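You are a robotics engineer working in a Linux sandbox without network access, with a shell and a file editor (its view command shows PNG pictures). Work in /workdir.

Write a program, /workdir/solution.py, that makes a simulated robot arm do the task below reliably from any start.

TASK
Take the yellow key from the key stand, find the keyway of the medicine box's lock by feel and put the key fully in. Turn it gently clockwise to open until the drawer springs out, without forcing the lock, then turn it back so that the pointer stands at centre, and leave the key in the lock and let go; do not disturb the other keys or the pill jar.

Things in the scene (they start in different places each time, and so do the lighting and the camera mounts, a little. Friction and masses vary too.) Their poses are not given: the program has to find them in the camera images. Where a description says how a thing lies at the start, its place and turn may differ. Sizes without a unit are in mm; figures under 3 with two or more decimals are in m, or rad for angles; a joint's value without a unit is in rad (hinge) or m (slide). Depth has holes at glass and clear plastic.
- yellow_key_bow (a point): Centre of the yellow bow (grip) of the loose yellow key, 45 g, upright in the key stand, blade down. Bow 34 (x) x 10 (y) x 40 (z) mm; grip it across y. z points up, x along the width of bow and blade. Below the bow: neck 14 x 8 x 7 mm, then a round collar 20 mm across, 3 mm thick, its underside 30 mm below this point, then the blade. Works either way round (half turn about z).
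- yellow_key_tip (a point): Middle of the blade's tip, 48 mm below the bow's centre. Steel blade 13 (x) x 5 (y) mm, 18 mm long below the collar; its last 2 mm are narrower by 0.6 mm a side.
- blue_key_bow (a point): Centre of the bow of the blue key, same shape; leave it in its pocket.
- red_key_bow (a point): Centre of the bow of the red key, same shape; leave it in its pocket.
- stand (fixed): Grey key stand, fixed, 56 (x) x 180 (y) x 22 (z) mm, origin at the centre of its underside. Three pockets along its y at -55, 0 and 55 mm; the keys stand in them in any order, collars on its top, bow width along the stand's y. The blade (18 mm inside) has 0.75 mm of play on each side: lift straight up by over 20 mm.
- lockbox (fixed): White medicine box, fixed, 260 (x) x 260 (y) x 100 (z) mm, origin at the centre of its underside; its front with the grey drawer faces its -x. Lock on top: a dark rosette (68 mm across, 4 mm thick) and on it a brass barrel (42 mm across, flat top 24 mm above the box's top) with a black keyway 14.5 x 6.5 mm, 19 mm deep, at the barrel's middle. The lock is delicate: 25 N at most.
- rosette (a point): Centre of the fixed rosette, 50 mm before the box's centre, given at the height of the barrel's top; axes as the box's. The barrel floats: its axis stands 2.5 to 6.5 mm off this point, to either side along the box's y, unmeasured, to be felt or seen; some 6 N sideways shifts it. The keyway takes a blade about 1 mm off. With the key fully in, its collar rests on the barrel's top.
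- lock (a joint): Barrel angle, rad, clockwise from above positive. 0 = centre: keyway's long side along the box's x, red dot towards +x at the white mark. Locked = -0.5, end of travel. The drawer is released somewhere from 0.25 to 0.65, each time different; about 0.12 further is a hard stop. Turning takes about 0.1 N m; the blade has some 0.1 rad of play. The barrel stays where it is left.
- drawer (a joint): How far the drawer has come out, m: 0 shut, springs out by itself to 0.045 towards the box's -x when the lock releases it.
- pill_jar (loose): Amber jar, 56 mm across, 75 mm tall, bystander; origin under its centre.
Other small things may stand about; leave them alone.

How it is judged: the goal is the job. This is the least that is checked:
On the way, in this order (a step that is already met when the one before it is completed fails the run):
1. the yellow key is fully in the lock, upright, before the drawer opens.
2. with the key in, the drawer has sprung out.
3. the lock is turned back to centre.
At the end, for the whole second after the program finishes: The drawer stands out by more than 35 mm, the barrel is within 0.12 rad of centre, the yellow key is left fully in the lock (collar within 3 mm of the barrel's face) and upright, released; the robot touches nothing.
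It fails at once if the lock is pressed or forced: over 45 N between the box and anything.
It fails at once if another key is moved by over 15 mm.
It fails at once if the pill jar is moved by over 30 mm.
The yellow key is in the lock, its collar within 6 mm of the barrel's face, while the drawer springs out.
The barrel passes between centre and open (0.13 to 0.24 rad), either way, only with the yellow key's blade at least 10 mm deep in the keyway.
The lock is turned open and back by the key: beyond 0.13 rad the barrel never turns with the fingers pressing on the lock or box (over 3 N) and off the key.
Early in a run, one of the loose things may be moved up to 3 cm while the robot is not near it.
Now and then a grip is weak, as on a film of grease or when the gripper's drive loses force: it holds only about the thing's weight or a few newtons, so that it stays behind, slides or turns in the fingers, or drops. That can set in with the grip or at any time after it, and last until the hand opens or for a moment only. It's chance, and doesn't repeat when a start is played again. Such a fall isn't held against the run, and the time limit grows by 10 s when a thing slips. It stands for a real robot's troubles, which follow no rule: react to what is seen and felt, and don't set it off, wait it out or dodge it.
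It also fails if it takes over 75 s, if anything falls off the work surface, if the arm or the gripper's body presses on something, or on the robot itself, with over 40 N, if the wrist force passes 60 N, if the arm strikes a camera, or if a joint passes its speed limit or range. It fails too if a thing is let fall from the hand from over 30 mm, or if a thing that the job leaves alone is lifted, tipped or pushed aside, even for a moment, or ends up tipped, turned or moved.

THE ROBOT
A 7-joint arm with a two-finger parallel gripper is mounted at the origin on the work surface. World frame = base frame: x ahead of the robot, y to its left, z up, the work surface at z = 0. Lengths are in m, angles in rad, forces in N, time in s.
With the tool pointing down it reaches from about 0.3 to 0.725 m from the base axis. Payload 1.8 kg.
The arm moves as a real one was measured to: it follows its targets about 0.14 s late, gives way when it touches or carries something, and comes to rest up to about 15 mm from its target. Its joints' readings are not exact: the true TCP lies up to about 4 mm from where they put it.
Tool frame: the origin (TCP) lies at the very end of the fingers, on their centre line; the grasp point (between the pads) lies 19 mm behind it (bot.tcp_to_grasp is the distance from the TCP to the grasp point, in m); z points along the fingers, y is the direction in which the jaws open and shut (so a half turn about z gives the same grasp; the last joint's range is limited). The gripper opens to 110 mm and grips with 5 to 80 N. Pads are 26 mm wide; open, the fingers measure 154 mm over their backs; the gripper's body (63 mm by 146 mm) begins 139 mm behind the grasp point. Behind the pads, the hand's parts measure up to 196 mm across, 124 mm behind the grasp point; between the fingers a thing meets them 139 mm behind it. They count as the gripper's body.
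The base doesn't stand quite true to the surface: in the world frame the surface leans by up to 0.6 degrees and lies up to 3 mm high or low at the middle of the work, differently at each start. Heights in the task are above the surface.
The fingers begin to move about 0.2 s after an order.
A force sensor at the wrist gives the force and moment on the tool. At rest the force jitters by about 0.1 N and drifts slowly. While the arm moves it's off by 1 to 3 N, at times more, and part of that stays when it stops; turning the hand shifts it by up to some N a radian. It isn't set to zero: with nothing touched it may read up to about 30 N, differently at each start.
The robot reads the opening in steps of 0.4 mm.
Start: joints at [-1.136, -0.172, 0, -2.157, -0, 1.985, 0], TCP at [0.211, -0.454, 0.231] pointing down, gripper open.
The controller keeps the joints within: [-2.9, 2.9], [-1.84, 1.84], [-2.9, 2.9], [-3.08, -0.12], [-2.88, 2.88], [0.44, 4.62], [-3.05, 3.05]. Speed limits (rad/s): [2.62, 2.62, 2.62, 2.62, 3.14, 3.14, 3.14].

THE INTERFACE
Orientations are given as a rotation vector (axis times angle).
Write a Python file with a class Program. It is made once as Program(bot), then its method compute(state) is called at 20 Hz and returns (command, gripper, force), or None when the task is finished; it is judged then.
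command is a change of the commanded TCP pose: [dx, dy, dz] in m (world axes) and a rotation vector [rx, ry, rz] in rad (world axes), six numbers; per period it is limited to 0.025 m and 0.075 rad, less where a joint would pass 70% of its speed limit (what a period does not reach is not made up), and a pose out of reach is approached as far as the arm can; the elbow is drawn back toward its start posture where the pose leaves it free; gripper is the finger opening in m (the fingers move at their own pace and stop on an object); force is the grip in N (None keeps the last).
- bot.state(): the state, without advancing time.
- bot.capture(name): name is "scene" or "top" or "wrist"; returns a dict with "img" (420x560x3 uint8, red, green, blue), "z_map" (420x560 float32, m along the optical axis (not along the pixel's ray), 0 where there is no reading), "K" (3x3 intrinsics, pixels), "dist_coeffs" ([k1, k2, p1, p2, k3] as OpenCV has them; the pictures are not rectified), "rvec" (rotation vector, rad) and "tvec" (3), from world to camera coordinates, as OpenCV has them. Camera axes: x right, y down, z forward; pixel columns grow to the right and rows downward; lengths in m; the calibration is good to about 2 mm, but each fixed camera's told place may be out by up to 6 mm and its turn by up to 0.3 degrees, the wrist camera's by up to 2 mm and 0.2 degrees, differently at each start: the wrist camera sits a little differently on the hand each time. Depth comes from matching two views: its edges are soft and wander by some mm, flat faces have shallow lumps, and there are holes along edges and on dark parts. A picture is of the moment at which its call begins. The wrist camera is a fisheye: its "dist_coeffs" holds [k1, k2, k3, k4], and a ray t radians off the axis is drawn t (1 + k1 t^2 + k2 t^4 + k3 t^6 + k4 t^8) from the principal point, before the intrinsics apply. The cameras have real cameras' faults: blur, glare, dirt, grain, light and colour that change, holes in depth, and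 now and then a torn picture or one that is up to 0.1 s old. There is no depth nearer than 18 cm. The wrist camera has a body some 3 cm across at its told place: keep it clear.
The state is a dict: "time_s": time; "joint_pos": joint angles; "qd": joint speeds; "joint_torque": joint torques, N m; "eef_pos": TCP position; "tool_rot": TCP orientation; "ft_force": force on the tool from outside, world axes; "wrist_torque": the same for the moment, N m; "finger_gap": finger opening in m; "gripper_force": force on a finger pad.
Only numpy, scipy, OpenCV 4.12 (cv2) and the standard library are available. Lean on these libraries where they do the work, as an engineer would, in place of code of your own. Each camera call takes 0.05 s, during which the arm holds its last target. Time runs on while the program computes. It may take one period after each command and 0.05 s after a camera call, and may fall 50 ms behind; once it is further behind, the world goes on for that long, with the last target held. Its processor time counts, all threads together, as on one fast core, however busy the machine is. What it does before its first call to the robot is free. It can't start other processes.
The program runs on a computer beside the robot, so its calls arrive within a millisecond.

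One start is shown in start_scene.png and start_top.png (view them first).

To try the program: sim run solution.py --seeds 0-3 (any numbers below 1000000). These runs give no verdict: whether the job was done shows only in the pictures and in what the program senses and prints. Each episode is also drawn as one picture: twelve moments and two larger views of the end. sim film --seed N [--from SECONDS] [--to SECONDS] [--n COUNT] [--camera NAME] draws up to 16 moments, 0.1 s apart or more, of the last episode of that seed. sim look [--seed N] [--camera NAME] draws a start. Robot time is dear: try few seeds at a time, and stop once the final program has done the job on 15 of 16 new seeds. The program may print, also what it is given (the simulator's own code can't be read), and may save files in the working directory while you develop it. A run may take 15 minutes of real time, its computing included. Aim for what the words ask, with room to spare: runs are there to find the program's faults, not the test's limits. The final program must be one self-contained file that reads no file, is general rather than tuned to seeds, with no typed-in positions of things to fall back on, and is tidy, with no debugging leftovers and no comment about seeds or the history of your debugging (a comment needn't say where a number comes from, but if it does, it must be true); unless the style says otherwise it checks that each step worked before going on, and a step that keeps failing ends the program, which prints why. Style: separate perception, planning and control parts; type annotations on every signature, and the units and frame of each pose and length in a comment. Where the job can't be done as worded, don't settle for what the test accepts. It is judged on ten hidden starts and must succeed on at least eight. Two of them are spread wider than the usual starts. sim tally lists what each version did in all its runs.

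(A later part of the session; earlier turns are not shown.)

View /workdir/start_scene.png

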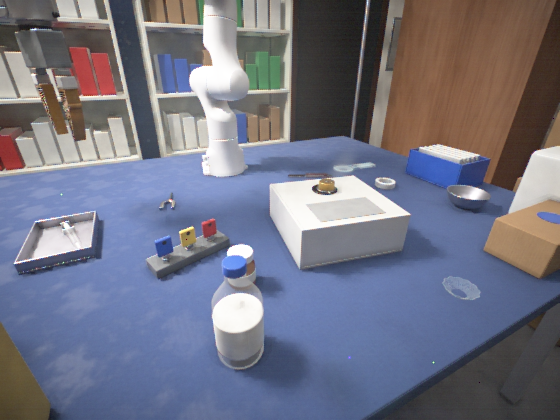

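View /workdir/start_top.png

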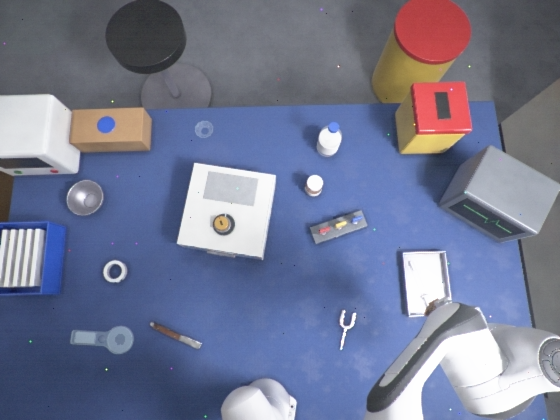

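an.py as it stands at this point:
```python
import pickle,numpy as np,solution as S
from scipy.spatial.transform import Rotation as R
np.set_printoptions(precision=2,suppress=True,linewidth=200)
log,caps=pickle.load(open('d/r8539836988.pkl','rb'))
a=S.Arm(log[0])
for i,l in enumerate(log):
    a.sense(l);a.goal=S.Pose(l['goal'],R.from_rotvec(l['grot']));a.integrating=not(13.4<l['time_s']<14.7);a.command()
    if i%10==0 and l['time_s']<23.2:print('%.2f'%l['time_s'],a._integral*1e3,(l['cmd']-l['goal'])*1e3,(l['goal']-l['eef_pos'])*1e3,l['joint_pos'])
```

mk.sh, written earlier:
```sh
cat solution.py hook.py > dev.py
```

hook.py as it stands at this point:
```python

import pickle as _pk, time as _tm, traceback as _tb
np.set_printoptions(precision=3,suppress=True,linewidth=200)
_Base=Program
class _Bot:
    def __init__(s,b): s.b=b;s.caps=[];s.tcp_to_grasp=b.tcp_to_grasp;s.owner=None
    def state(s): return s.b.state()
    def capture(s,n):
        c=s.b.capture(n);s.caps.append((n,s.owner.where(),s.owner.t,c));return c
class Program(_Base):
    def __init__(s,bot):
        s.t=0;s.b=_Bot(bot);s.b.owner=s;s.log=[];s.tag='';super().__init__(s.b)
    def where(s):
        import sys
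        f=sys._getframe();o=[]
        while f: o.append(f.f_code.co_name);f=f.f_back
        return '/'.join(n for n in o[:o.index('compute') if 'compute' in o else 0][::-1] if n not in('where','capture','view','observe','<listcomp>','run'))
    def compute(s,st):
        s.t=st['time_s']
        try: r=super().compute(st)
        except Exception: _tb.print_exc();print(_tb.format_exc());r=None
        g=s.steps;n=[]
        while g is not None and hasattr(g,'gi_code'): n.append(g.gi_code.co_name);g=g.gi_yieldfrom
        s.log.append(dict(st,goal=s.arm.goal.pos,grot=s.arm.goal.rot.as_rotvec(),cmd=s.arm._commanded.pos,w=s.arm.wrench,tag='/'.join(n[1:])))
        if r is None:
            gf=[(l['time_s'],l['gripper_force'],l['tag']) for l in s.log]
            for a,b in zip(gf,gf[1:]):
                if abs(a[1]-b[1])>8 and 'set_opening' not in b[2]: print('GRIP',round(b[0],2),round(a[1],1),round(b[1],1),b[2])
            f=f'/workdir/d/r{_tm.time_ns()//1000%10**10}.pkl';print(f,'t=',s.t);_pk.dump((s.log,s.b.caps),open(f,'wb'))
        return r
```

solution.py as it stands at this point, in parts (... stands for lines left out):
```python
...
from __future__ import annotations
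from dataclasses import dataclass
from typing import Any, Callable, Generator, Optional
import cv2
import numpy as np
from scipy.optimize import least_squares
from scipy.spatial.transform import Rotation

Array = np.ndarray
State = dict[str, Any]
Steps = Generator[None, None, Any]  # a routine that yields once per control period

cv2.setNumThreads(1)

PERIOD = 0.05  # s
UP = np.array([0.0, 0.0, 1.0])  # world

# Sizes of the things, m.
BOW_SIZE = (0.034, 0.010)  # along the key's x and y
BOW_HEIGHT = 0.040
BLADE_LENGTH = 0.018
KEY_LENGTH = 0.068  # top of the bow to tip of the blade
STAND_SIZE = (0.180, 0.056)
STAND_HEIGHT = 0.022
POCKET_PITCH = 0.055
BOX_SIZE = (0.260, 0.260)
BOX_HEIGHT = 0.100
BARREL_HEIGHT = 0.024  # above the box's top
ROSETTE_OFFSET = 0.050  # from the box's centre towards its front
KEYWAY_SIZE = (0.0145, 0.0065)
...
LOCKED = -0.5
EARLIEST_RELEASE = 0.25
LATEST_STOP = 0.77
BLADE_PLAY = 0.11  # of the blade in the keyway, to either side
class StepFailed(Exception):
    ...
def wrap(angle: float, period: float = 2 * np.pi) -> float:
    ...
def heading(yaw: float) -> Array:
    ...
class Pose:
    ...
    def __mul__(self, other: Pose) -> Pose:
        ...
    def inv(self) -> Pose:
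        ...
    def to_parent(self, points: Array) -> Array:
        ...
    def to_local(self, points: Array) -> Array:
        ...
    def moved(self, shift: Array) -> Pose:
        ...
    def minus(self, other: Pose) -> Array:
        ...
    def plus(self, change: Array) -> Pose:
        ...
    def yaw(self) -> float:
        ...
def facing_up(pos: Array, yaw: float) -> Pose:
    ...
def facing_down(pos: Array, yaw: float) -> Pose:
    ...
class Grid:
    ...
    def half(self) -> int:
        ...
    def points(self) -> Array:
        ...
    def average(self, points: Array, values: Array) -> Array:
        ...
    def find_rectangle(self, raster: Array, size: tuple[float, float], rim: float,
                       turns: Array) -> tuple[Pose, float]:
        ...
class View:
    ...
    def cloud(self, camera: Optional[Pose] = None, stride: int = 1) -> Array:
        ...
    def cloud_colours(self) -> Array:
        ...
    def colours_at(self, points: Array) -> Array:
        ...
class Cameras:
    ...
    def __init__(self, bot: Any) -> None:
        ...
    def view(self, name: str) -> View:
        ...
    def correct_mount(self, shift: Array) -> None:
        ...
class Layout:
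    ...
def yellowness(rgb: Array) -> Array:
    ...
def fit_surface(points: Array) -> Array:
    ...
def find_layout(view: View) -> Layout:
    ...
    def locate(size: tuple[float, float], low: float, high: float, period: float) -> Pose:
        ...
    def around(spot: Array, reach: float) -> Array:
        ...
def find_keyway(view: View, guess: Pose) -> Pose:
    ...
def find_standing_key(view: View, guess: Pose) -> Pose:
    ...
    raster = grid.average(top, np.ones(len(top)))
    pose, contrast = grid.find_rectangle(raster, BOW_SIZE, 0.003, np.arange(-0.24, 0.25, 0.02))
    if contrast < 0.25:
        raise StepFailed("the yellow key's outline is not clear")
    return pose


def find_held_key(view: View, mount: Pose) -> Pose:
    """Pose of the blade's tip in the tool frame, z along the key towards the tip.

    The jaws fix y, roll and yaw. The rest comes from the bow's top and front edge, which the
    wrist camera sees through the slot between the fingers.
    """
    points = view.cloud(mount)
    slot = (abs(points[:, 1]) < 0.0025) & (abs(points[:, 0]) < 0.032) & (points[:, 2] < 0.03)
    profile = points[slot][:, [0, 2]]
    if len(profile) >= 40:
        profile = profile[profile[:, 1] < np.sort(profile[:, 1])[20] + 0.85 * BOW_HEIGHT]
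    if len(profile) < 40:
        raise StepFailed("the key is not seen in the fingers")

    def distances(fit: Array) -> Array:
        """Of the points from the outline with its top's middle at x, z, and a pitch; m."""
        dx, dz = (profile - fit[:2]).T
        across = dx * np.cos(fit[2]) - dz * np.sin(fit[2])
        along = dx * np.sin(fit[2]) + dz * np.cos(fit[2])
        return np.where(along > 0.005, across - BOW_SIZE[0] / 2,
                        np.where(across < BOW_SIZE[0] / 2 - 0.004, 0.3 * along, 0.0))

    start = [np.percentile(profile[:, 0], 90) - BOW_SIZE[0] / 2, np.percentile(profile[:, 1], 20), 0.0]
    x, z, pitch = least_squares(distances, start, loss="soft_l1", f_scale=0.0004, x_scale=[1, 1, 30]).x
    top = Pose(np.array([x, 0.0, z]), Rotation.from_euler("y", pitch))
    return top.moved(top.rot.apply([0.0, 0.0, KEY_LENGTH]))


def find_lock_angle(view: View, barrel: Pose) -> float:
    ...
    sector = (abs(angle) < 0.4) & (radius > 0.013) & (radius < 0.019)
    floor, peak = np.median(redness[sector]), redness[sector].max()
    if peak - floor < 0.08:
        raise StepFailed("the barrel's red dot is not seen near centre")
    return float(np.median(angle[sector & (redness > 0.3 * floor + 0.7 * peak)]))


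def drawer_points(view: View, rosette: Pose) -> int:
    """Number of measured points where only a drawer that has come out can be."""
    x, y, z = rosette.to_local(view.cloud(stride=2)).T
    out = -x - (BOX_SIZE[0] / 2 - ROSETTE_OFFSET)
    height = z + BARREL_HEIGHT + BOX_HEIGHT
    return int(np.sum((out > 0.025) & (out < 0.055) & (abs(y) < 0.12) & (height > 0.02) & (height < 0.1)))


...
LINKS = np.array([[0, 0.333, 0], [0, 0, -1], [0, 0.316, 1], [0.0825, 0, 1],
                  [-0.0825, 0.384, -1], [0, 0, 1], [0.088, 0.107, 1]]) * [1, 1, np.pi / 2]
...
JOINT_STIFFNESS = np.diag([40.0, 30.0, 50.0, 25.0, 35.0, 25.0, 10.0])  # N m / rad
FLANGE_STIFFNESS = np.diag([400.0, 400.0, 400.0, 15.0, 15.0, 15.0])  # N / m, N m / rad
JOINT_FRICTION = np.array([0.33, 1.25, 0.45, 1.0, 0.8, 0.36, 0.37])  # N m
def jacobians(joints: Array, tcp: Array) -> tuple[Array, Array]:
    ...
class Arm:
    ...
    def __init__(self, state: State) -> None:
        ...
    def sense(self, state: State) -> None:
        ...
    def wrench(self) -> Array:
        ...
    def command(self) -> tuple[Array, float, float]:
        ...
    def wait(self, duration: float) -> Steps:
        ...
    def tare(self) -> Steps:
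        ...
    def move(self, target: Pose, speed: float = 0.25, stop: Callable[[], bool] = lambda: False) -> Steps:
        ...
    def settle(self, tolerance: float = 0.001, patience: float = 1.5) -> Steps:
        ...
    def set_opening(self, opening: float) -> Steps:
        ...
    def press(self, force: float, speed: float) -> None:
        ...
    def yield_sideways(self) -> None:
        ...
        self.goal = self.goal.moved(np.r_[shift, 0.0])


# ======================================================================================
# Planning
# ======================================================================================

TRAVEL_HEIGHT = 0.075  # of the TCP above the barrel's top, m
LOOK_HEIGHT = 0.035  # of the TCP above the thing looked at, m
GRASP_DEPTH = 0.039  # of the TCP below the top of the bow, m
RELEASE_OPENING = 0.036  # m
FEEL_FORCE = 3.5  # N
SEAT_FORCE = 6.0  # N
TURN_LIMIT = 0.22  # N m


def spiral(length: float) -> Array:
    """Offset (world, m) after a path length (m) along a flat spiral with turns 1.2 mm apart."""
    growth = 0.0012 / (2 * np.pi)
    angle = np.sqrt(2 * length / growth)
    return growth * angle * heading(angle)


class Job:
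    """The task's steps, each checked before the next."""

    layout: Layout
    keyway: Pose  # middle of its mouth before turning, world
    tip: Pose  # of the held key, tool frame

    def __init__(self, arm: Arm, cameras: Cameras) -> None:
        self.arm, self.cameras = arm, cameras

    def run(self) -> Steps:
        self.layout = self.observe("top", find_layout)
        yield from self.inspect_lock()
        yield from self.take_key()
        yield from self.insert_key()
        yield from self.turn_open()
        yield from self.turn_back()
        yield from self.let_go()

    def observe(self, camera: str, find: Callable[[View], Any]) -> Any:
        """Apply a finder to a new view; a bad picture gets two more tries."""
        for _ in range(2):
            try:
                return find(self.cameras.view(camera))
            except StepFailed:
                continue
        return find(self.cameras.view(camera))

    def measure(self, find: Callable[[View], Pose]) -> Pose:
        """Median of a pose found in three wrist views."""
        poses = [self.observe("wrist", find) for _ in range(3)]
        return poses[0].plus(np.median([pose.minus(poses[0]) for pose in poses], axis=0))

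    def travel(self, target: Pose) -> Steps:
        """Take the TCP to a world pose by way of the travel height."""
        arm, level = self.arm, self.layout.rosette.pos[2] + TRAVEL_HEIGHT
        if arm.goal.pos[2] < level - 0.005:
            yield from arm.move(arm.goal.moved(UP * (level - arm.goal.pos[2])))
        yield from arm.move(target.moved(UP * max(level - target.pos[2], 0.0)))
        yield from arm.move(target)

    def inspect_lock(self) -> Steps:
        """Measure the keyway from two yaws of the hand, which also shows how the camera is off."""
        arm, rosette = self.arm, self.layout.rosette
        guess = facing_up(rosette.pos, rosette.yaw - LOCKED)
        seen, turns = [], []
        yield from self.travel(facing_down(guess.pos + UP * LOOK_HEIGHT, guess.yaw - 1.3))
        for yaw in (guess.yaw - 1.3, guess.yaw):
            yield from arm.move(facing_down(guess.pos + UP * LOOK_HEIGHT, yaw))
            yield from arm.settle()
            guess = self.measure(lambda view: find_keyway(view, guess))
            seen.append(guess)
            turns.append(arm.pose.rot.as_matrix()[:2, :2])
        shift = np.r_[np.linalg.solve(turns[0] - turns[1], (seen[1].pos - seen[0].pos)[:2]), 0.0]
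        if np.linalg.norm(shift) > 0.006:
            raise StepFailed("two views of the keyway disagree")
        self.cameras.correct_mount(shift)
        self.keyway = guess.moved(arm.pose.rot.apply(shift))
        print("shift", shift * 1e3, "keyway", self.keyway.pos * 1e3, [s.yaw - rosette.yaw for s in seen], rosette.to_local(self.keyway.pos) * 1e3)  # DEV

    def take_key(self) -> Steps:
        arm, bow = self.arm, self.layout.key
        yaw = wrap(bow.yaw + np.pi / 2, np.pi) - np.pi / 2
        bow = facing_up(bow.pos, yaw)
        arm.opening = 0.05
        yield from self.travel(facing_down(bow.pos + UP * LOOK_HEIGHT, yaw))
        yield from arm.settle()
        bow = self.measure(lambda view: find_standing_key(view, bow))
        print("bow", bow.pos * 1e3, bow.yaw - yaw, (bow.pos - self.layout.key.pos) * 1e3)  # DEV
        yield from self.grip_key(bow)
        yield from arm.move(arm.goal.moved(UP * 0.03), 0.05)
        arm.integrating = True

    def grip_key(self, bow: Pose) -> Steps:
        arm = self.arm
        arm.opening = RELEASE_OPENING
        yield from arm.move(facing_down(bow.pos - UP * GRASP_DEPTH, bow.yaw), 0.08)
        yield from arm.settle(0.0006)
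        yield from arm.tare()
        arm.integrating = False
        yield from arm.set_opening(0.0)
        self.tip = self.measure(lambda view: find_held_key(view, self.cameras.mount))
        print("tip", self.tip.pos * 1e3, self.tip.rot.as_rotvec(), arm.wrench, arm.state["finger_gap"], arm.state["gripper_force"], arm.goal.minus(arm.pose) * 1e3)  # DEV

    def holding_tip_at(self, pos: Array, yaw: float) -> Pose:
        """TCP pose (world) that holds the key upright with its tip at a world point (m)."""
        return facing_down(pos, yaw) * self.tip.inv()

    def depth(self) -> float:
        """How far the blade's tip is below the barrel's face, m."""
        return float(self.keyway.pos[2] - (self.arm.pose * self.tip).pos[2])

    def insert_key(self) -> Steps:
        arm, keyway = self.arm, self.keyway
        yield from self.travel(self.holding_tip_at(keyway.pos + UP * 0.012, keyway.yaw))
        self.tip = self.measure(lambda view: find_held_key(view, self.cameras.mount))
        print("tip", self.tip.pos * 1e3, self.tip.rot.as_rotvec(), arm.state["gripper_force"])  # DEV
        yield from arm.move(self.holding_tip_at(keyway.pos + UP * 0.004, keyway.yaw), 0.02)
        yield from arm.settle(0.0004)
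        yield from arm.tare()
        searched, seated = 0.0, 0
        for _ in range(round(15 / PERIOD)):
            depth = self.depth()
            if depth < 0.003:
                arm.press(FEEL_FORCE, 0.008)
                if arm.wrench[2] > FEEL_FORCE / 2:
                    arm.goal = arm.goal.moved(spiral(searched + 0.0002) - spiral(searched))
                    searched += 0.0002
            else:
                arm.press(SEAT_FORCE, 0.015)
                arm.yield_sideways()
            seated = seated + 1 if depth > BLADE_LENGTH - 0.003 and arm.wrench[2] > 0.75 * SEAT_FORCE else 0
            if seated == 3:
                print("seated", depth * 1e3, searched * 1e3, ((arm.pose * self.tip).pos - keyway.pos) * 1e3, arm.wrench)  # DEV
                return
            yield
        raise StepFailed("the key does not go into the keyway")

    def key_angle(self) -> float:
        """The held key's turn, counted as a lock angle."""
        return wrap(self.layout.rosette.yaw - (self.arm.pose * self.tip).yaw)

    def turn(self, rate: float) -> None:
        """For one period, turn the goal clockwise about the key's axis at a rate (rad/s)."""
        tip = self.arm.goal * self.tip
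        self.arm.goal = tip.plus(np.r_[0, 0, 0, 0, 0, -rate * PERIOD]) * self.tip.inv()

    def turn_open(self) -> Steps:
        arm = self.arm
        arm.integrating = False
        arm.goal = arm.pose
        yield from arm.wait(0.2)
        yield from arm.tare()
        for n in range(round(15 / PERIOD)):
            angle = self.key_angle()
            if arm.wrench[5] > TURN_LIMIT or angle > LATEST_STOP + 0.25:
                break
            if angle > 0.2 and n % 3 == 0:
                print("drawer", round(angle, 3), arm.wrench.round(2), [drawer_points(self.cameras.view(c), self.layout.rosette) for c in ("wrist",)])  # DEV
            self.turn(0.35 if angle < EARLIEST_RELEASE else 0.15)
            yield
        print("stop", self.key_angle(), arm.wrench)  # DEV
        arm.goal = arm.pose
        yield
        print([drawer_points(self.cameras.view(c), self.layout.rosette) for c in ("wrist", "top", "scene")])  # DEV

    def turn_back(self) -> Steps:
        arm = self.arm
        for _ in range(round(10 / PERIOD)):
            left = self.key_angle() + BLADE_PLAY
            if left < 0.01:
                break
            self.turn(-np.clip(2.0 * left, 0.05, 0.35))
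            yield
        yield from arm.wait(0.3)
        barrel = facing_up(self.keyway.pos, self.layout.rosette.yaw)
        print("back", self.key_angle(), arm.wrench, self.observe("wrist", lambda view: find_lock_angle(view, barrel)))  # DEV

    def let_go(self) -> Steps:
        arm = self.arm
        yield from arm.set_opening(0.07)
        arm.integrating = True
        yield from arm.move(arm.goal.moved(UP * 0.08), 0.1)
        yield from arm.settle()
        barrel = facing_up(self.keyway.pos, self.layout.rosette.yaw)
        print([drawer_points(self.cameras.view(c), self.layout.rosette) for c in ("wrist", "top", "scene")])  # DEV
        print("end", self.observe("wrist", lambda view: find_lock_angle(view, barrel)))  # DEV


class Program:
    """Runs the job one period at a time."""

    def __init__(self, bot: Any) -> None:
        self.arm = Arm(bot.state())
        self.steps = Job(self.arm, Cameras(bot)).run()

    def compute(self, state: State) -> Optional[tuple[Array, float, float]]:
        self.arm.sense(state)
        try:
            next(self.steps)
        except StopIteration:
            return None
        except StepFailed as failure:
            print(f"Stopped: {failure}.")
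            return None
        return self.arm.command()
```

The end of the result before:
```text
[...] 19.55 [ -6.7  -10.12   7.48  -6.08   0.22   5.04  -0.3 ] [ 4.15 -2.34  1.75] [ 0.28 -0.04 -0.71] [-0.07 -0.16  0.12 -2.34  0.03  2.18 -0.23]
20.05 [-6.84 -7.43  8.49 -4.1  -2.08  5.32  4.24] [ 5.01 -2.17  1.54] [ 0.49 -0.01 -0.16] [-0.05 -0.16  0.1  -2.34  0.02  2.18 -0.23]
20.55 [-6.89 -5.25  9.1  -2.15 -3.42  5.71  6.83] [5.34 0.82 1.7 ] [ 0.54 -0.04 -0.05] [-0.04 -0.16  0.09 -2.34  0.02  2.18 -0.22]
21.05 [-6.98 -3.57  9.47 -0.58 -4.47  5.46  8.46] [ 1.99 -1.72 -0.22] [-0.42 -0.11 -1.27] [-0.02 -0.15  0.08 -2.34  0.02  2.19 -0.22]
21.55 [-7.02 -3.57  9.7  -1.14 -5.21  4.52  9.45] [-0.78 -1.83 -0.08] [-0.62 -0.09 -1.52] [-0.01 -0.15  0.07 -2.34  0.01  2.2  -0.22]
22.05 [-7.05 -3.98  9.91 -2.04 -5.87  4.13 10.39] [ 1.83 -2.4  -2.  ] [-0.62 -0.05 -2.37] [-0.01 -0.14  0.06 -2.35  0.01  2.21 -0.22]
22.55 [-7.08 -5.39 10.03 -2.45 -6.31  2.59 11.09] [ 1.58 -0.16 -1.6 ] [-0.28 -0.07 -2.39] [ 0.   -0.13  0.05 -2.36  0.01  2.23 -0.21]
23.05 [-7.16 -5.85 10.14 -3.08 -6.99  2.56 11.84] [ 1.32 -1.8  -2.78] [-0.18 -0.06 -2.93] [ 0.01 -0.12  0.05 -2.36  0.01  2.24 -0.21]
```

```bash
cd /workdir; cat > an.py <<'E'
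import pickle,numpy as np,cv2,solution as S
from scipy.spatial.transform import Rotation as R
np.set_printoptions(precision=2,suppress=True,linewidth=200)
log,caps=pickle.load(open('d/r8539836988.pkl','rb'))
class B:
    def state(s):return log[0]
    def capture(s,n):return s.c
b=B();b.c=caps[0][3];C=S.Cameras(b);C.correct_mount(np.array([1.345,-.689,0])*1e-3)
ims=[]
for i,(n,w,t,c) in enumerate(caps):
    print(i,n,w,t)
for i in (5,14,17,20,24):
    b.c=caps[i][3];v=C.view('wrist');g=S.Grid(S.facing_up([.482628,.026575,.123554],-.237),.04,.00016)
    im=np.clip(v.colours_at(g.points())[...,::-1]*1.3,0,255).astype('u1').copy();h=g.half
    cv2.circle(im,(h,h),int(.021/.00016),(0,255,0));cv2.line(im,(0,h),(2*h,h),(255,0,0));cv2.line(im,(h,0),(h,2*h),(255,0,0));ims.append(im[::-1])
cv2.imwrite('m.png',np.hstack(ims))
E
python3 an.py
```

View /workdir/m.png

```text
0 wrist  0
1 top  0.05
2 wrist inspect_lock/measure 3.95
3 wrist inspect_lock/measure 3.95
4 wrist inspect_lock/measure 3.95
5 wrist inspect_lock/measure 6.2
6 wrist inspect_lock/measure 6.2
7 wrist inspect_lock/measure 6.2
8 wrist take_key/measure 10.7917
9 wrist take_key/measure 10.7917
10 wrist take_key/measure 10.7917
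11 wrist take_key/grip_key/measure 13.85
12 wrist take_key/grip_key/measure 13.85
13 wrist take_key/grip_key/measure 13.85
14 wrist insert_key/measure 18.6
15 wrist insert_key/measure 18.6
16 wrist insert_key/measure 18.6
17 wrist turn_open 25.75
18 top turn_open 25.75
19 scene turn_open 25.75
20 wrist turn_back 27.5
21 wrist let_go 29.8
22 top let_go 29.8
23 scene let_go 29.8
24 wrist let_go 29.8
```

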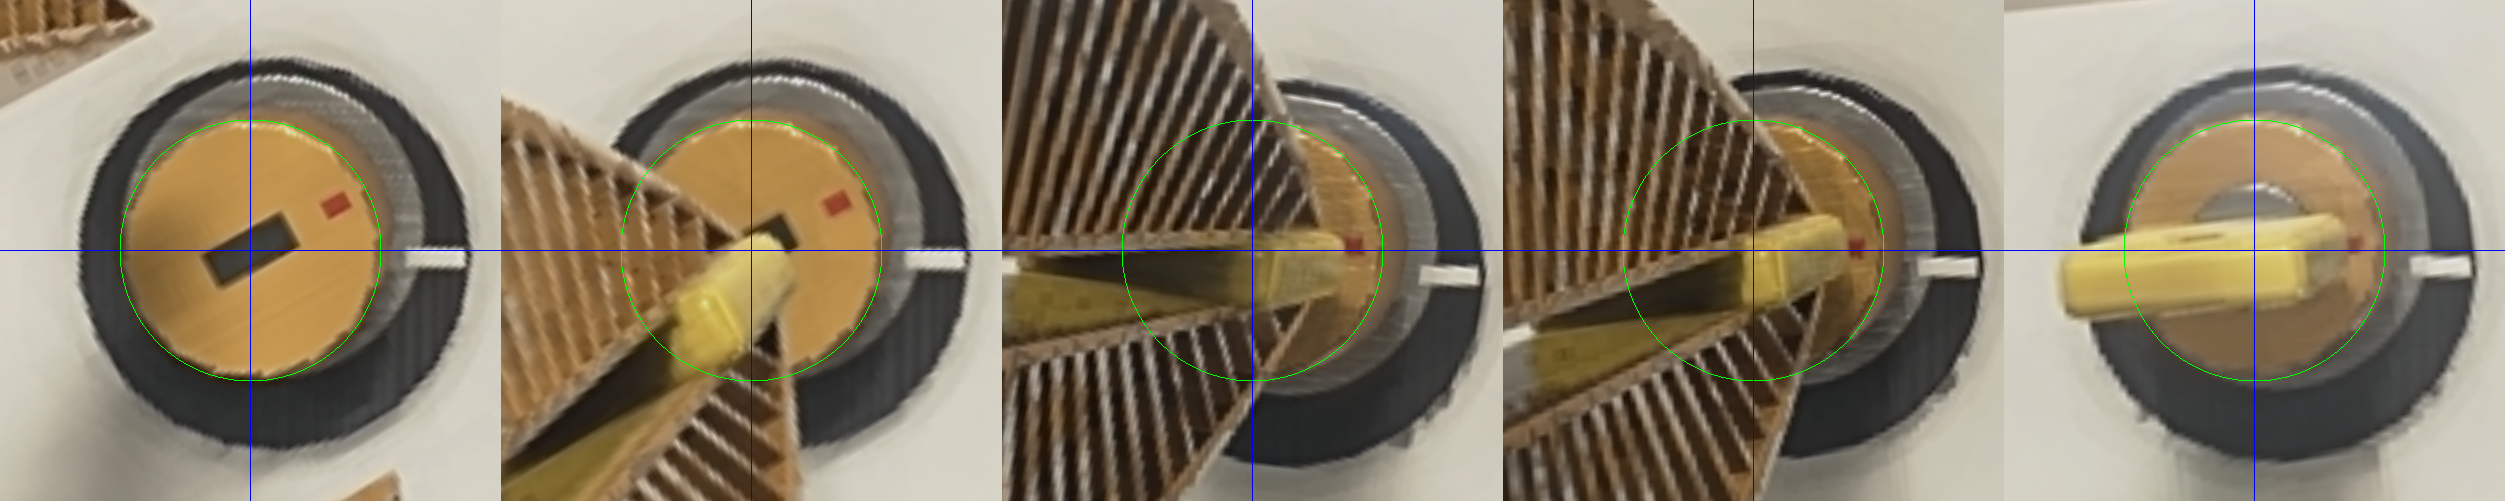

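```bash
cd /workdir; python3 - <<'E'
s=open('solution.py').read()
a=s.index('TRAVEL_HEIGHT =');b=s.index('class Program:')
s=s[:a]+'''TRAVEL_HEIGHT = 0.075  # of the TCP above the barrel's top, m
LOOK_HEIGHT = 0.035  # of the TCP above the thing looked at, m
HOVER_HEIGHT = 0.012  # of the blade's tip above a slot, m
GRASP_DEPTH = 0.039  # of the TCP below the top of the bow, m
RELEASE_OPENING = 0.036  # m
FEEL_FORCE = 3.5  # N
SEAT_FORCE = 5.0  # N
TURN_LIMIT = 0.38  # N m
ATTEMPTS = 4


def spiral(length: float) -> Array:
    """Offset (world, m) after a path length (m) along a flat spiral with turns 1.4 mm apart."""
    growth = 0.0014 / (2 * np.pi)
    angle = np.sqrt(2 * length / growth)
    return growth * angle * heading(angle)


def bow_above(slot: Pose) -> Pose:
    """World pose of the top of the bow of a key that is fully in a slot (its mouth, world)."""
    return slot.moved(UP * (KEY_LENGTH - BLADE_LENGTH))


class Job:
    """The task's steps, each checked before the next."""

    layout: Layout
    keyway: Pose  # middle of its mouth before turning, world, x along it
    pocket: Pose  # the same for the yellow key's pocket in the stand
    held: Pose  # middle of the held bow as last seen, tool frame
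    tip: Pose  # of the held key, tool frame, z along the key

    def __init__(self, arm: Arm, cameras: Cameras) -> None:
        self.arm, self.cameras = arm, cameras

    def run(self) -> Steps:
        self.layout = self.observe("top", find_layout)
        yield from self.persist(self.inspect_lock)
        yield from self.persist(self.bring_key)
        yield from self.persist(self.turn_open)
        yield from self.persist(self.centre_lock)
        yield from self.withdraw()

    def persist(self, step: Callable[[], Steps]) -> Steps:
        """Run a step until it works; its last failure ends the job."""
        for _ in range(ATTEMPTS - 1):
            try:
                return (yield from step())
            except StepFailed as failure:
                print(f"{self.arm.state['time_s']:.1f} s: trying again, as {failure}.")
        return (yield from step())

    # ---- looking

    def observe(self, camera: str, find: Callable[[View], Any]) -> Any:
        """Apply a finder to a new view; a bad picture gets two more tries."""
        for _ in range(2):
            try:
                return find(self.cameras.view(camera))
            except StepFailed:
                continue
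        return find(self.cameras.view(camera))

    def measure(self, find: Callable[[View], Pose]) -> Pose:
        """Median of a pose found in three wrist views."""
        poses = [self.observe("wrist", find) for _ in range(3)]
        return poses[0].plus(np.median([pose.minus(poses[0]) for pose in poses], axis=0))

    def drawer_out(self, camera: str) -> bool:
        """Whether two views running show the drawer."""
        return all(shows_drawer(self.cameras.view(camera), self.layout.rosette) for _ in range(2))

    def lock_angle(self) -> float:
        barrel = facing_up(self.keyway.pos, self.layout.rosette.yaw)
        angles = [self.observe("wrist", lambda view: find_lock_angle(view, barrel)) for _ in range(3)]
        return float(np.median(angles))

    def travel(self, target: Pose) -> Steps:
        """Take the TCP to a world pose by way of the travel height."""
        yield from self.rise()
        yield from self.arm.move(self.at_travel_height(target))
        yield from self.arm.move(target)

    def at_travel_height(self, pose: Pose) -> Pose:
        """A world pose raised to the travel height, if it is lower."""
        return pose.moved(UP * max(self.layout.rosette.pos[2] + TRAVEL_HEIGHT - pose.pos[2], 0.0))

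    def rise(self, stop: Callable[[], bool] = lambda: False) -> Steps:
        self.arm.integrating = True
        return (yield from self.arm.move(self.at_travel_height(self.arm.goal), stop=stop))

    def inspect_lock(self) -> Steps:
        """Measure the keyway from two yaws of the hand, which also shows how the camera is off."""
        arm, rosette = self.arm, self.layout.rosette
        guess = facing_up(rosette.pos, rosette.yaw - LOCKED)
        yaws, seen, turns = (guess.yaw - 1.3, guess.yaw), [], []
        yield from self.travel(facing_down(guess.pos + UP * LOOK_HEIGHT, yaws[0]))
        for yaw in yaws:
            yield from arm.move(facing_down(guess.pos + UP * LOOK_HEIGHT, yaw))
            yield from arm.settle()
            guess = self.measure(lambda view: find_keyway(view, guess))
            seen.append(guess)
            turns.append(arm.pose.rot.as_matrix()[:2, :2])
        shift = np.r_[np.linalg.solve(turns[0] - turns[1], (seen[1].pos - seen[0].pos)[:2]), 0.0]
        if np.linalg.norm(shift) > 0.0045 or abs(wrap(seen[1].yaw - seen[0].yaw)) > 0.08:
            raise StepFailed("two views of the keyway disagree")
        self.cameras.correct_mount(shift)
        self.keyway = guess.moved(arm.pose.rot.apply(shift))
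        print("shift", shift * 1e3, "keyway", self.keyway.pos * 1e3, np.array([s.yaw - rosette.yaw for s in seen]), rosette.to_local(self.keyway.pos) * 1e3)  # DEV

    # ---- holding the key

    def grip_weak(self) -> bool:
        """Whether the pads have lost their force, or their gap is not that of the bow."""
        state = self.arm.state
        return state["gripper_force"] < self.arm.grip / 2 or not 0.005 < state["finger_gap"] < 0.012

    def grip(self, bow: Pose) -> Steps:
        """Close on a standing key, given by its bow's top (world), and learn how it is held."""
        arm = self.arm
        for _ in range(ATTEMPTS):
            if arm.opening != RELEASE_OPENING:
                yield from arm.set_opening(RELEASE_OPENING)
            arm.integrating = True
            yield from arm.move(facing_down(bow.pos - UP * GRASP_DEPTH, bow.yaw), 0.08)
            yield from arm.settle(0.001, 1.0)
            yield from arm.tare()
            arm.integrating = False
            yield from arm.set_opening(0.0)
            if not self.grip_weak():
                self.held = self.measure(lambda view: find_held_bow(view, self.cameras.mount))
                upright = arm.pose.rot.inv().apply(-UP)
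                self.tip = tip_of(Pose(self.held.pos, Rotation.from_euler("y", upright[0])))
                print("grip", self.held.pos * 1e3, self.held.rot.as_rotvec()[1], self.tip.pos * 1e3, arm.wrench[:3], arm.goal.minus(arm.pose)[:3] * 1e3)  # DEV
                return
            print("weak at once", arm.state["gripper_force"], arm.state["finger_gap"])  # DEV
        raise StepFailed("the fingers get no firm hold on the key")

    def key_slipped(self) -> bool:
        """Look whether the key has moved in the fingers, and if so take over its new pose."""
        if self.arm.state["finger_gap"] < 0.004:
            raise StepFailed("the key has left the fingers")

        def differs(bow: Pose) -> bool:
            change = bow.minus(self.held)
            return bool(np.linalg.norm(change[:3]) > 0.0012 or np.linalg.norm(change[3:]) > 0.035)

        def find(view: View) -> Pose:
            return find_held_bow(view, self.cameras.mount)

        if not differs(self.observe("wrist", find)):
            return False
        bow = self.measure(find)
        if not differs(bow):
            return False
        print("SLIP", self.arm.state["time_s"], bow.pos * 1e3, bow.rot.as_rotvec()[1])  # DEV
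        self.held, self.tip = bow, tip_of(bow)
        return True

    def hovering(self, slot: Pose, height: float) -> Pose:
        """TCP pose (world) that holds the key upright with its tip at a height (m) over a slot."""
        return facing_down(slot.pos + UP * height, slot.yaw) * self.tip.inv()

    def depth_in(self, slot: Pose) -> float:
        """How far the blade's tip is below a slot's mouth (world), m."""
        return float(slot.pos[2] - (self.arm.pose * self.tip).pos[2])

    # ---- from the stand to the lock

    def bring_key(self) -> Steps:
        yield from self.find_key()
        yield from self.take_key()
        yield from self.arm.move(self.at_travel_height(self.hovering(self.keyway, HOVER_HEIGHT)))
        self.key_slipped()
        yield from self.insert(self.keyway)

    def find_key(self) -> Steps:
        """Measure the standing key from close above."""
        arm, guess = self.arm, self.layout.key
        guess = facing_up(guess.pos, wrap(guess.yaw + np.pi / 2, np.pi) - np.pi / 2)
        arm.opening = RELEASE_OPENING
        yield from self.travel(facing_down(guess.pos + UP * LOOK_HEIGHT, guess.yaw))
        yield from arm.settle(0.002)
        bow = self.measure(lambda view: find_standing_key(view, guess))
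        print("bow", bow.pos * 1e3, bow.yaw - guess.yaw, (bow.pos - guess.pos) * 1e3)  # DEV
        self.pocket = bow.moved(UP * (BLADE_LENGTH - KEY_LENGTH))
        yield from arm.move(facing_down(bow.pos + UP * 0.01, bow.yaw))

    def take_key(self) -> Steps:
        """Lift the key to the travel height; if the hold fails, put it back and grip anew."""
        arm = self.arm
        for _ in range(ATTEMPTS):
            yield from self.grip(bow_above(self.pocket))
            clear = arm.goal.moved(UP * (BLADE_LENGTH + HOVER_HEIGHT))
            lifted = yield from arm.move(clear, 0.04, self.grip_weak)
            if lifted and not self.key_slipped() and (yield from self.rise(self.grip_weak)):
                return
            print("put back", arm.state["time_s"], arm.state["gripper_force"])  # DEV
            self.key_slipped()
            yield from self.insert(self.pocket)
        raise StepFailed("the key keeps slipping")

    def insert(self, slot: Pose) -> Steps:
        """Put the held key fully into a slot (its mouth, world)."""
        arm = self.arm
        arm.integrating = True
        for _ in range(ATTEMPTS):
            if self.depth_in(slot) < 0.003:
                yield from arm.move(self.hovering(slot, HOVER_HEIGHT), 0.15)
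                yield from arm.settle(0.002, 0.5)
                if self.key_slipped():
                    continue
                yield from arm.tare()
            if (yield from self.feel_into(slot)):
                return
            arm.goal = arm.pose
            yield from arm.move(arm.goal.moved(UP * (self.depth_in(slot) + 0.005)), 0.03)
            yield from arm.settle(0.002, 0.5)
        raise StepFailed("the key does not go in")

    def feel_into(self, slot: Pose) -> Steps:
        """Lower the blade, slide it in a spiral until it drops in, and seat it; True if seated."""
        arm, searched, stalled = self.arm, 0.0, 0
        while searched < 0.035 and stalled < 30:
            depth, touching = self.depth_in(slot), arm.wrench[2] > FEEL_FORCE / 2
            if depth > BLADE_LENGTH + 0.004:
                self.key_slipped()
                if self.depth_in(slot) > BLADE_LENGTH + 0.004:
                    return False
            elif depth > 0.003:
                arm.press(SEAT_FORCE, 0.015)
                arm.yield_sideways()
                stalled = stalled + 1 if touching else 0
                if stalled % 10 == 5:
                    self.key_slipped()
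                    if self.depth_in(slot) > BLADE_LENGTH - 0.002:
                        print("seated", arm.state["time_s"], round(searched * 1e3, 1), slot.to_local((arm.pose * self.tip).pos) * 1e3, arm.wrench)  # DEV
                        return True
            else:
                arm.press(FEEL_FORCE, 0.008)
                if touching:
                    arm.goal = arm.goal.moved(spiral(searched + 0.00025) - spiral(searched))
                    searched += 0.00025
            yield
        print("not in", arm.state["time_s"], searched, stalled, depth)  # DEV
        return False

    # ---- turning the lock

    def key_angle(self) -> float:
        """The held key's turn, counted as a lock angle."""
        return wrap(self.layout.rosette.yaw - (self.arm.pose * self.tip).yaw)

    def regrip(self) -> Steps:
        """Take a fresh, square hold on the key in the lock."""
        print("regrip", self.arm.state["time_s"], self.arm.state["gripper_force"], self.arm.state["finger_gap"])  # DEV
        self.arm.goal = self.arm.pose
        yield from self.grip(bow_above(facing_up(self.keyway.pos, (self.arm.pose * self.tip).yaw)))
        if self.depth_in(self.keyway) < BLADE_LENGTH - 0.003:
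            raise StepFailed("the key is not fully in the lock")

    def turn(self, rate: float) -> Steps:
        """For one period, turn clockwise about the key's axis at a rate (rad/s), with a firm hold."""
        if self.grip_weak():
            yield from self.regrip()
        tip = self.arm.goal * self.tip
        self.arm.goal = tip.plus(np.r_[0, 0, 0, 0, 0, -rate * PERIOD]) * self.tip.inv()
        yield

    def turn_to(self, angle: float) -> Steps:
        """Turn the key to an angle (as the lock's), without passing it."""
        direction = np.sign(angle - self.key_angle())
        for _ in range(round(8 / PERIOD)):
            left = direction * (angle - self.key_angle())
            if left < 0.012:
                return
            if direction * self.arm.wrench[5] > TURN_LIMIT:
                break
            yield from self.turn(direction * np.clip(2.0 * left, 0.05, 0.4))
        self.arm.goal = self.arm.pose
        raise StepFailed("the lock does not turn freely")

    def turn_open(self) -> Steps:
        """Turn until the drawer is seen to spring out, or at most until the stop is felt."""
        arm = self.arm
        arm.integrating, arm.goal = False, arm.pose
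        if abs(self.tip.pos[0]) > 0.003 or abs(self.tip.pos[2] - (KEY_LENGTH - GRASP_DEPTH)) > 0.003:
            yield from self.regrip()
        drag = 0.0  # greatest moment before the drawer can be released, N m
        for n in range(round(15 / PERIOD)):
            angle, moment = self.key_angle(), arm.wrench[5]
            early = angle < EARLIEST_RELEASE + BLADE_PLAY
            drag = max(drag, moment) if early else drag
            if moment > min(drag + 0.07, TURN_LIMIT) or angle > LATEST_STOP + 2 * BLADE_PLAY:
                print("FELT STOP")  # DEV
                break
            if not early and n % 3 == 0 and self.drawer_out("wrist"):
                break
            yield from self.turn(0.35 if angle < EARLIEST_RELEASE else 0.18)
        print("stop", arm.state["time_s"], round(angle, 3), round(drag, 3), round(moment, 3))  # DEV
        arm.goal = arm.pose
        yield from self.turn_to(min(self.key_angle() - BLADE_PLAY, EARLIEST_RELEASE))
        if not any(self.drawer_out(camera) for camera in ("wrist", "top", "scene")):
            yield from self.turn_to(-BLADE_PLAY)
            raise StepFailed("the drawer has not sprung out")

    def centre_lock(self) -> Steps:
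        """Turn the red dot to the mark and let go."""
        arm = self.arm
        if arm.opening > 0:
            yield from self.regrip()
        else:
            yield from self.turn_to(-BLADE_PLAY - 0.02)
        for _ in range(ATTEMPTS):
            yield from arm.wait(0.3)
            angle = self.lock_angle()
            print("back", round(self.key_angle(), 3), round(angle, 3), arm.wrench)  # DEV
            if abs(angle) < 0.035:
                break
            slack = max(BLADE_PLAY + np.sign(angle) * (self.key_angle() - angle), 0.0)
            yield from self.turn_to(self.key_angle() - angle - np.sign(angle) * slack)
        yield from self.turn_to(self.key_angle() / 2)  # off the keyway's walls
        arm.goal = arm.pose
        yield from arm.set_opening(2 * RELEASE_OPENING)
        angle = self.lock_angle()
        print("released", round(angle, 3))  # DEV
        if abs(angle) > 0.07:
            raise StepFailed(f"the barrel stands {angle:.2f} rad off centre")

    def withdraw(self) -> Steps:
        """Lift the open hand clear, and check what is left behind."""
        yield from self.rise()
        yield from self.arm.settle(0.002)
        expected = bow_above(facing_up(self.keyway.pos, self.layout.rosette.yaw))
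        bow = self.measure(lambda view: find_standing_key(view, expected))
        print("end", expected.to_local(bow.pos) * 1e3, bow.yaw - expected.yaw)  # DEV
        if np.linalg.norm(bow.pos - expected.pos) > 0.005:
            raise StepFailed("the key does not stand fully in the lock")
        if not any(self.drawer_out(camera) for camera in ("wrist", "top", "scene")):
            raise StepFailed("the drawer is not seen to stand out")
        print("Done: the drawer is out, and the key is left in the centred lock.")


'''+s[b:]
s=s.replace('''def find_held_key(view: View, mount: Pose) -> Pose:
    """Pose of the blade's tip in the tool frame, z along the key towards the tip.
''','''def find_held_bow(view: View, mount: Pose) -> Pose:
    """Pose of the middle of the held bow in the tool frame, z along the key towards its tip.
''')
s=s.replace('''    return top.moved(top.rot.apply([0.0, 0.0, KEY_LENGTH]))
''','''    return top.moved(top.rot.apply([0.0, 0.0, BOW_HEIGHT / 2]))


def tip_of(bow: Pose) -> Pose:
    """Pose of the blade's tip from that of the bow's middle, in the same frame."""
    return bow.moved(bow.rot.apply([0.0, 0.0, KEY_LENGTH - BOW_HEIGHT / 2]))
''')
s=s.replace('''def drawer_points(view: View, rosette: Pose) -> int:
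    """Number of measured points where only a drawer that has come out can be."""''','''def shows_drawer(view: View, rosette: Pose) -> bool:
    """Whether there are measured points where only a drawer that has come out can be."""''')
s=s.replace('''    return int(np.sum((out > 0.025) & (out < 0.055) & (abs(y) < 0.12) & (height > 0.02) & (height < 0.1)))''','''    inside = (out > 0.025) & (out < 0.055) & (abs(y) < 0.11) & (height > 0.02) & (height < BOX_HEIGHT)
    DRAWER.append(int(inside.sum()))  # DEV
    return bool(inside.sum() > 30)''')
s=s.replace('PERIOD = 0.05  # s','DRAWER = []  # DEV\nPERIOD = 0.05  # s')
open('solution.py','w').write(s)
h=open('hook.py').read()
h=h.replace("c=s.b.capture(n);s.caps.append((n,s.owner.where(),s.owner.t,c));return c","""c=s.b.capture(n);w=s.owner.where()
        if not(s.caps and s.caps[-1][:2]==(n,w) and s.owner.t-s.caps[-1][2]<.7): s.caps.append((n,w,s.owner.t,dict(c,z_map=(c['z_map']*2e4).astype('u2'))))
        return c""").replace("(s.log,s.b.caps)","(s.log,s.b.caps[:50])").replace("print(f,'t=',s.t)","print(f,'t=',s.t,DRAWER,'maxT',max(abs(l['w'][5]) for l in s.log if 'turn' in l['tag']) if any('turn' in l['tag'] for l in s.log) else 0)")
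open('hook.py','w').write(h)
E
sh mk.sh; sim run dev.py --seeds 2-7
```

```text
seed 2: ran (36.32 s, 1.22 s of it while the program computed)
  peaks (forces smoothed over 0.04 s; joint_speed as a share of its limit): {'wrist_N': 3.46, 'joint_speed': 0.39}
  printed:
    shift [ 1.345 -0.689  0.   ] keyway [482.628  26.576 123.53 ] [0.487 0.5  ] [-9.31   5.1   -1.677]
    bow [ 527.431 -343.613   70.02 ] -0.07999999999999985 [-9.966  2.321 -1.066]
    grip [  0.506   0.    -20.017] 0.00288726256924598 [ 0.505  0.    27.983] [-0.323  0.151 -0.099] [0.196 0.044 0.491]
    seated 22.5167 0.0 [  0.934   0.032 -17.96 ] [-0.335 -0.755  2.722 -0.037  0.203 -0.002]
    stop 28.2167 0.761 0.232 0.08
    back -0.126 0.019 [-0.068 -0.086  0.656  0.047 -0.123 -0.048]
    released 0.019
    end [ 1.143  0.61  -0.333] 0.05999999999999983
    Done: the drawer is out, and the key is left in the centred lock.
    /workdir/d/r8992757633.pkl t= 34.7167 [2, 1, 4, 3, 6, 4, 5, 5, 8, 3, 9, 6, 8, 8, 727, 747, 1, 37, 33, 571, 573] maxT 0.231582418024835
seed 3: ran (36.02 s, 1.17 s of it while the program computed)
  peaks (forces smoothed over 0.04 s; joint_speed as a share of its limit): {'wrist_N': 3.29, 'joint_speed': 0.39}
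  printed:
    shift [-0.174 -0.024  0.   ] keyway [437.308 174.629 122.328] [0.5 0.5] [-2.659  1.918 -5.372]
    bow [ 438.849 -216.714   69.215] 0.040000000000000036 [-1.712  4.803 -6.369]
    grip [  0.801   0.    -20.062] -0.013323307125388296 [ 0.845  0.    27.938] [ 0.193  0.201 -0.06 ] [-0.072 -0.07   0.495]
    seated 22.4583 0.0 [  0.642   0.045 -17.99 ] [-1.217  0.198  3.676 -0.105  0.277  0.006]
    stop 27.1583 0.625 0.21 0.089
    back -0.126 0.036 [-0.587 -0.637  0.312 -0.115  0.143 -0.043]
    back -0.158 0.0 [-0.448 -0.268  0.362 -0.184  0.129 -0.051]
    released 0.0
    end [ 0.289  0.946 -0.359] 0.07999999999999986
    Done: the drawer is out, and the key is left in the centred lock.
    /workdir/d/r8982951000.pkl t= 34.4083 [2, 0, 1, 0, 0, 3, 3, 2, 18, 457, 464, 0, 49, 45, 523, 535] maxT 0.21017794026565734
seed 4: ran (34.81 s, 1.26 s of it while the program computed)
  peaks (forces smoothed over 0.04 s; joint_speed as a share of its limit): {'wrist_N': 4.3, 'joint_speed': 0.4}
  printed:
    shift [-0.519 -0.078  0.   ] keyway [575.515 203.194 126.498] [0.487 0.487] [-0.797 -1.881  0.571]
    bow [ 444.398 -225.845   74.978] -0.060000000000000275 [ 2.252  6.717 -1.406]
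    grip [  0.798   0.    -20.263] -0.015656984322524953 [ 0.899  0.    27.737] [-2.794 -0.724 -0.148] [1.128 0.407 0.461]
    seated 22.7417 0.0 [  0.148  -0.351 -17.898] [-0.487 -0.131  3.531 -0.066  0.207 -0.002]
    stop 27.0417 0.571 0.242 0.154
    back -0.125 0.0 [-1.081 -1.423  3.317 -0.571  0.347 -0.04 ]
    released 0.0
    end [ 0.808  1.157 -0.238] 0.05999999999999983
    Done: the drawer is out, and the key is left in the centred lock.
    /workdir/d/r8978844394.pkl t= 33.1417 [0, 2, 1, 5, 4, 2, 5, 375, 384, 0, 104, 101, 568, 566] maxT 0.24363475888409314
seed 5: ran (31.11 s, 1.06 s of it while the program computed)
  peaks (forces smoothed over 0.04 s; joint_speed as a share of its limit): {'wrist_N': 3.49, 'joint_speed': 0.4}
  printed:
    shift [-1.673 -0.757  0.   ] keyway [529.562  76.211 124.843] [0.5 0.5] [-0.722  6.288  1.415]
    bow [ 525.772 -282.214   70.237] 0.040000000000000036 [0.67  4.01  1.842]
    grip [ -0.196   0.    -20.011] -0.013894729163553863 [-0.166  0.    27.989] [-0.154  0.119  0.437] [ 0.059 -0.064  0.825]
    seated 23.3083 0.0 [  0.711   0.134 -18.104] [-0.934 -0.049  2.434 -0.033  0.226  0.004]
    stop 29.4083 0.815 0.127 -0.414
    29.4 s: trying again, as the lock does not turn freely.
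    stop 29.4083 0.815 0.0 -0.414
    29.4 s: trying again, as the lock does not turn freely.
    stop 29.4083 0.815 0.0 -0.414
    29.4 s: trying again, as the lock does not turn freely.
    stop 29.4083 0.815 0.0 -0.414
    Stopped: the lock does not turn freely.
    /workdir/d/r8971449878.pkl t= 29.4083 [1, 2, 4, 3, 5, 4, 1, 5, 5, 6, 4, 5, 6, 8, 10, 7, 630, 707, 742, 675, 749, 744, 754, 709] maxT 0.4344547263300043
seed 6: ran (36.69 s, 1.19 s of it while the program computed)
  peaks (forces smoothed over 0.04 s; joint_speed as a share of its limit): {'wrist_N': 4.59, 'joint_speed': 0.4}
  printed:
    shift [ 0.077 -0.522  0.   ] keyway [508.199 177.924 129.494] [0.487 0.5  ] [-0.889 -0.41   3.709]
    bow [ 591.946 -219.294   76.952] 0.039999999999999813 [0.247 2.294 2.478]
    grip [  0.029   0.    -20.011] -0.007305935232426394 [ 0.044  0.    27.989] [-0.125  0.248  0.289] [-0.138  0.058  0.723]
    seated 23.7417 0.0 [  0.826   0.252 -18.114] [-0.333 -0.063  2.977 -0.068  0.239 -0.001]
    stop 28.0417 0.571 0.125 -0.055
    back -0.127 0.036 [-0.813  0.331  2.726  0.063  0.375 -0.149]
    back -0.159 0.0 [-0.84   0.293  2.815  0.053  0.367 -0.146]
    released 0.0
    end [ 1.057  0.948 -0.257] 0.09999999999999987
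    Done: the drawer is out, and the key is left in the centred lock.
    /workdir/d/r9125612486.pkl t= 35.0917 [0, 4, 2, 4, 3, 4, 1, 350, 397, 0, 73, 72, 583, 575] maxT 0.19954325412913976
seed 7: ran (40.88 s, 1.07 s of it while the program computed)
  peaks (forces smoothed over 0.04 s; joint_speed as a share of its limit): {'wrist_N': 4.03, 'joint_speed': 0.4}
  printed:
    shift [0.209 0.345 0.   ] keyway [547.475  99.933 128.066] [0.5 0.5] [-2.322  5.235  4.487]
    bow [ 443.7   -288.055   72.371] -0.02000000000000024 [-3.284  6.249  4.471]
    grip [  0.33    0.    -19.787] -0.018977059451834213 [ 0.46   0.    28.213] [ 0.077 -0.271  0.038] [-0.262 -0.622  0.563]
    put back 14.675 7.629925310611725
    SLIP 15.375 [  0.182   0.    -26.504] -0.01585283803959945
    seated 16.025 0.0 [ -0.672   0.995 -18.964] [-1.672  0.354  2.9    0.088  0.477  0.002]
    grip [  0.006   0.    -19.898] -0.020360268095525404 [ 0.027  0.    28.102] [-0.544 -0.16  -0.11 ] [-0.174 -0.102  0.624]
    seated 27.125 0.0 [  0.421  -0.637 -17.837] [-0.342 -0.248  3.653  0.031  0.223 -0.006]
    stop 32.825 0.763 0.181 -0.015
    back -0.124 0.019 [ 0.484  0.528  1.229  0.244 -0.157 -0.086]
    released 0.019
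    end [ 0.824  0.519 -0.168] 0.07999999999999984
    Done: the drawer is out, and the key is left in the centred lock.
    GRIP 14.68 40.0 7.6 persist/bring_key/take_key/insert/feel_into
    /workdir/d/r9193568366.pkl t= 39.275 [2, 2, 2, 3, 1, 3, 2, 4, 3, 10, 9, 2, 6, 3, 369, 630, 0, 96, 108, 558, 520] maxT 0.1808442365819046
seed 2 drawn, picture: /workdir/pics/film_15_2.png
seed 3 drawn, picture: /workdir/pics/film_15_3.png
seed 4 drawn, picture: /workdir/pics/film_15_4.png
seed 5 drawn, picture: /workdir/pics/film_15_5.png
seed 6 drawn, picture: /workdir/pics/film_15_6.png
seed 7 drawn, picture: /workdir/pics/film_15_7.png
6 run
```

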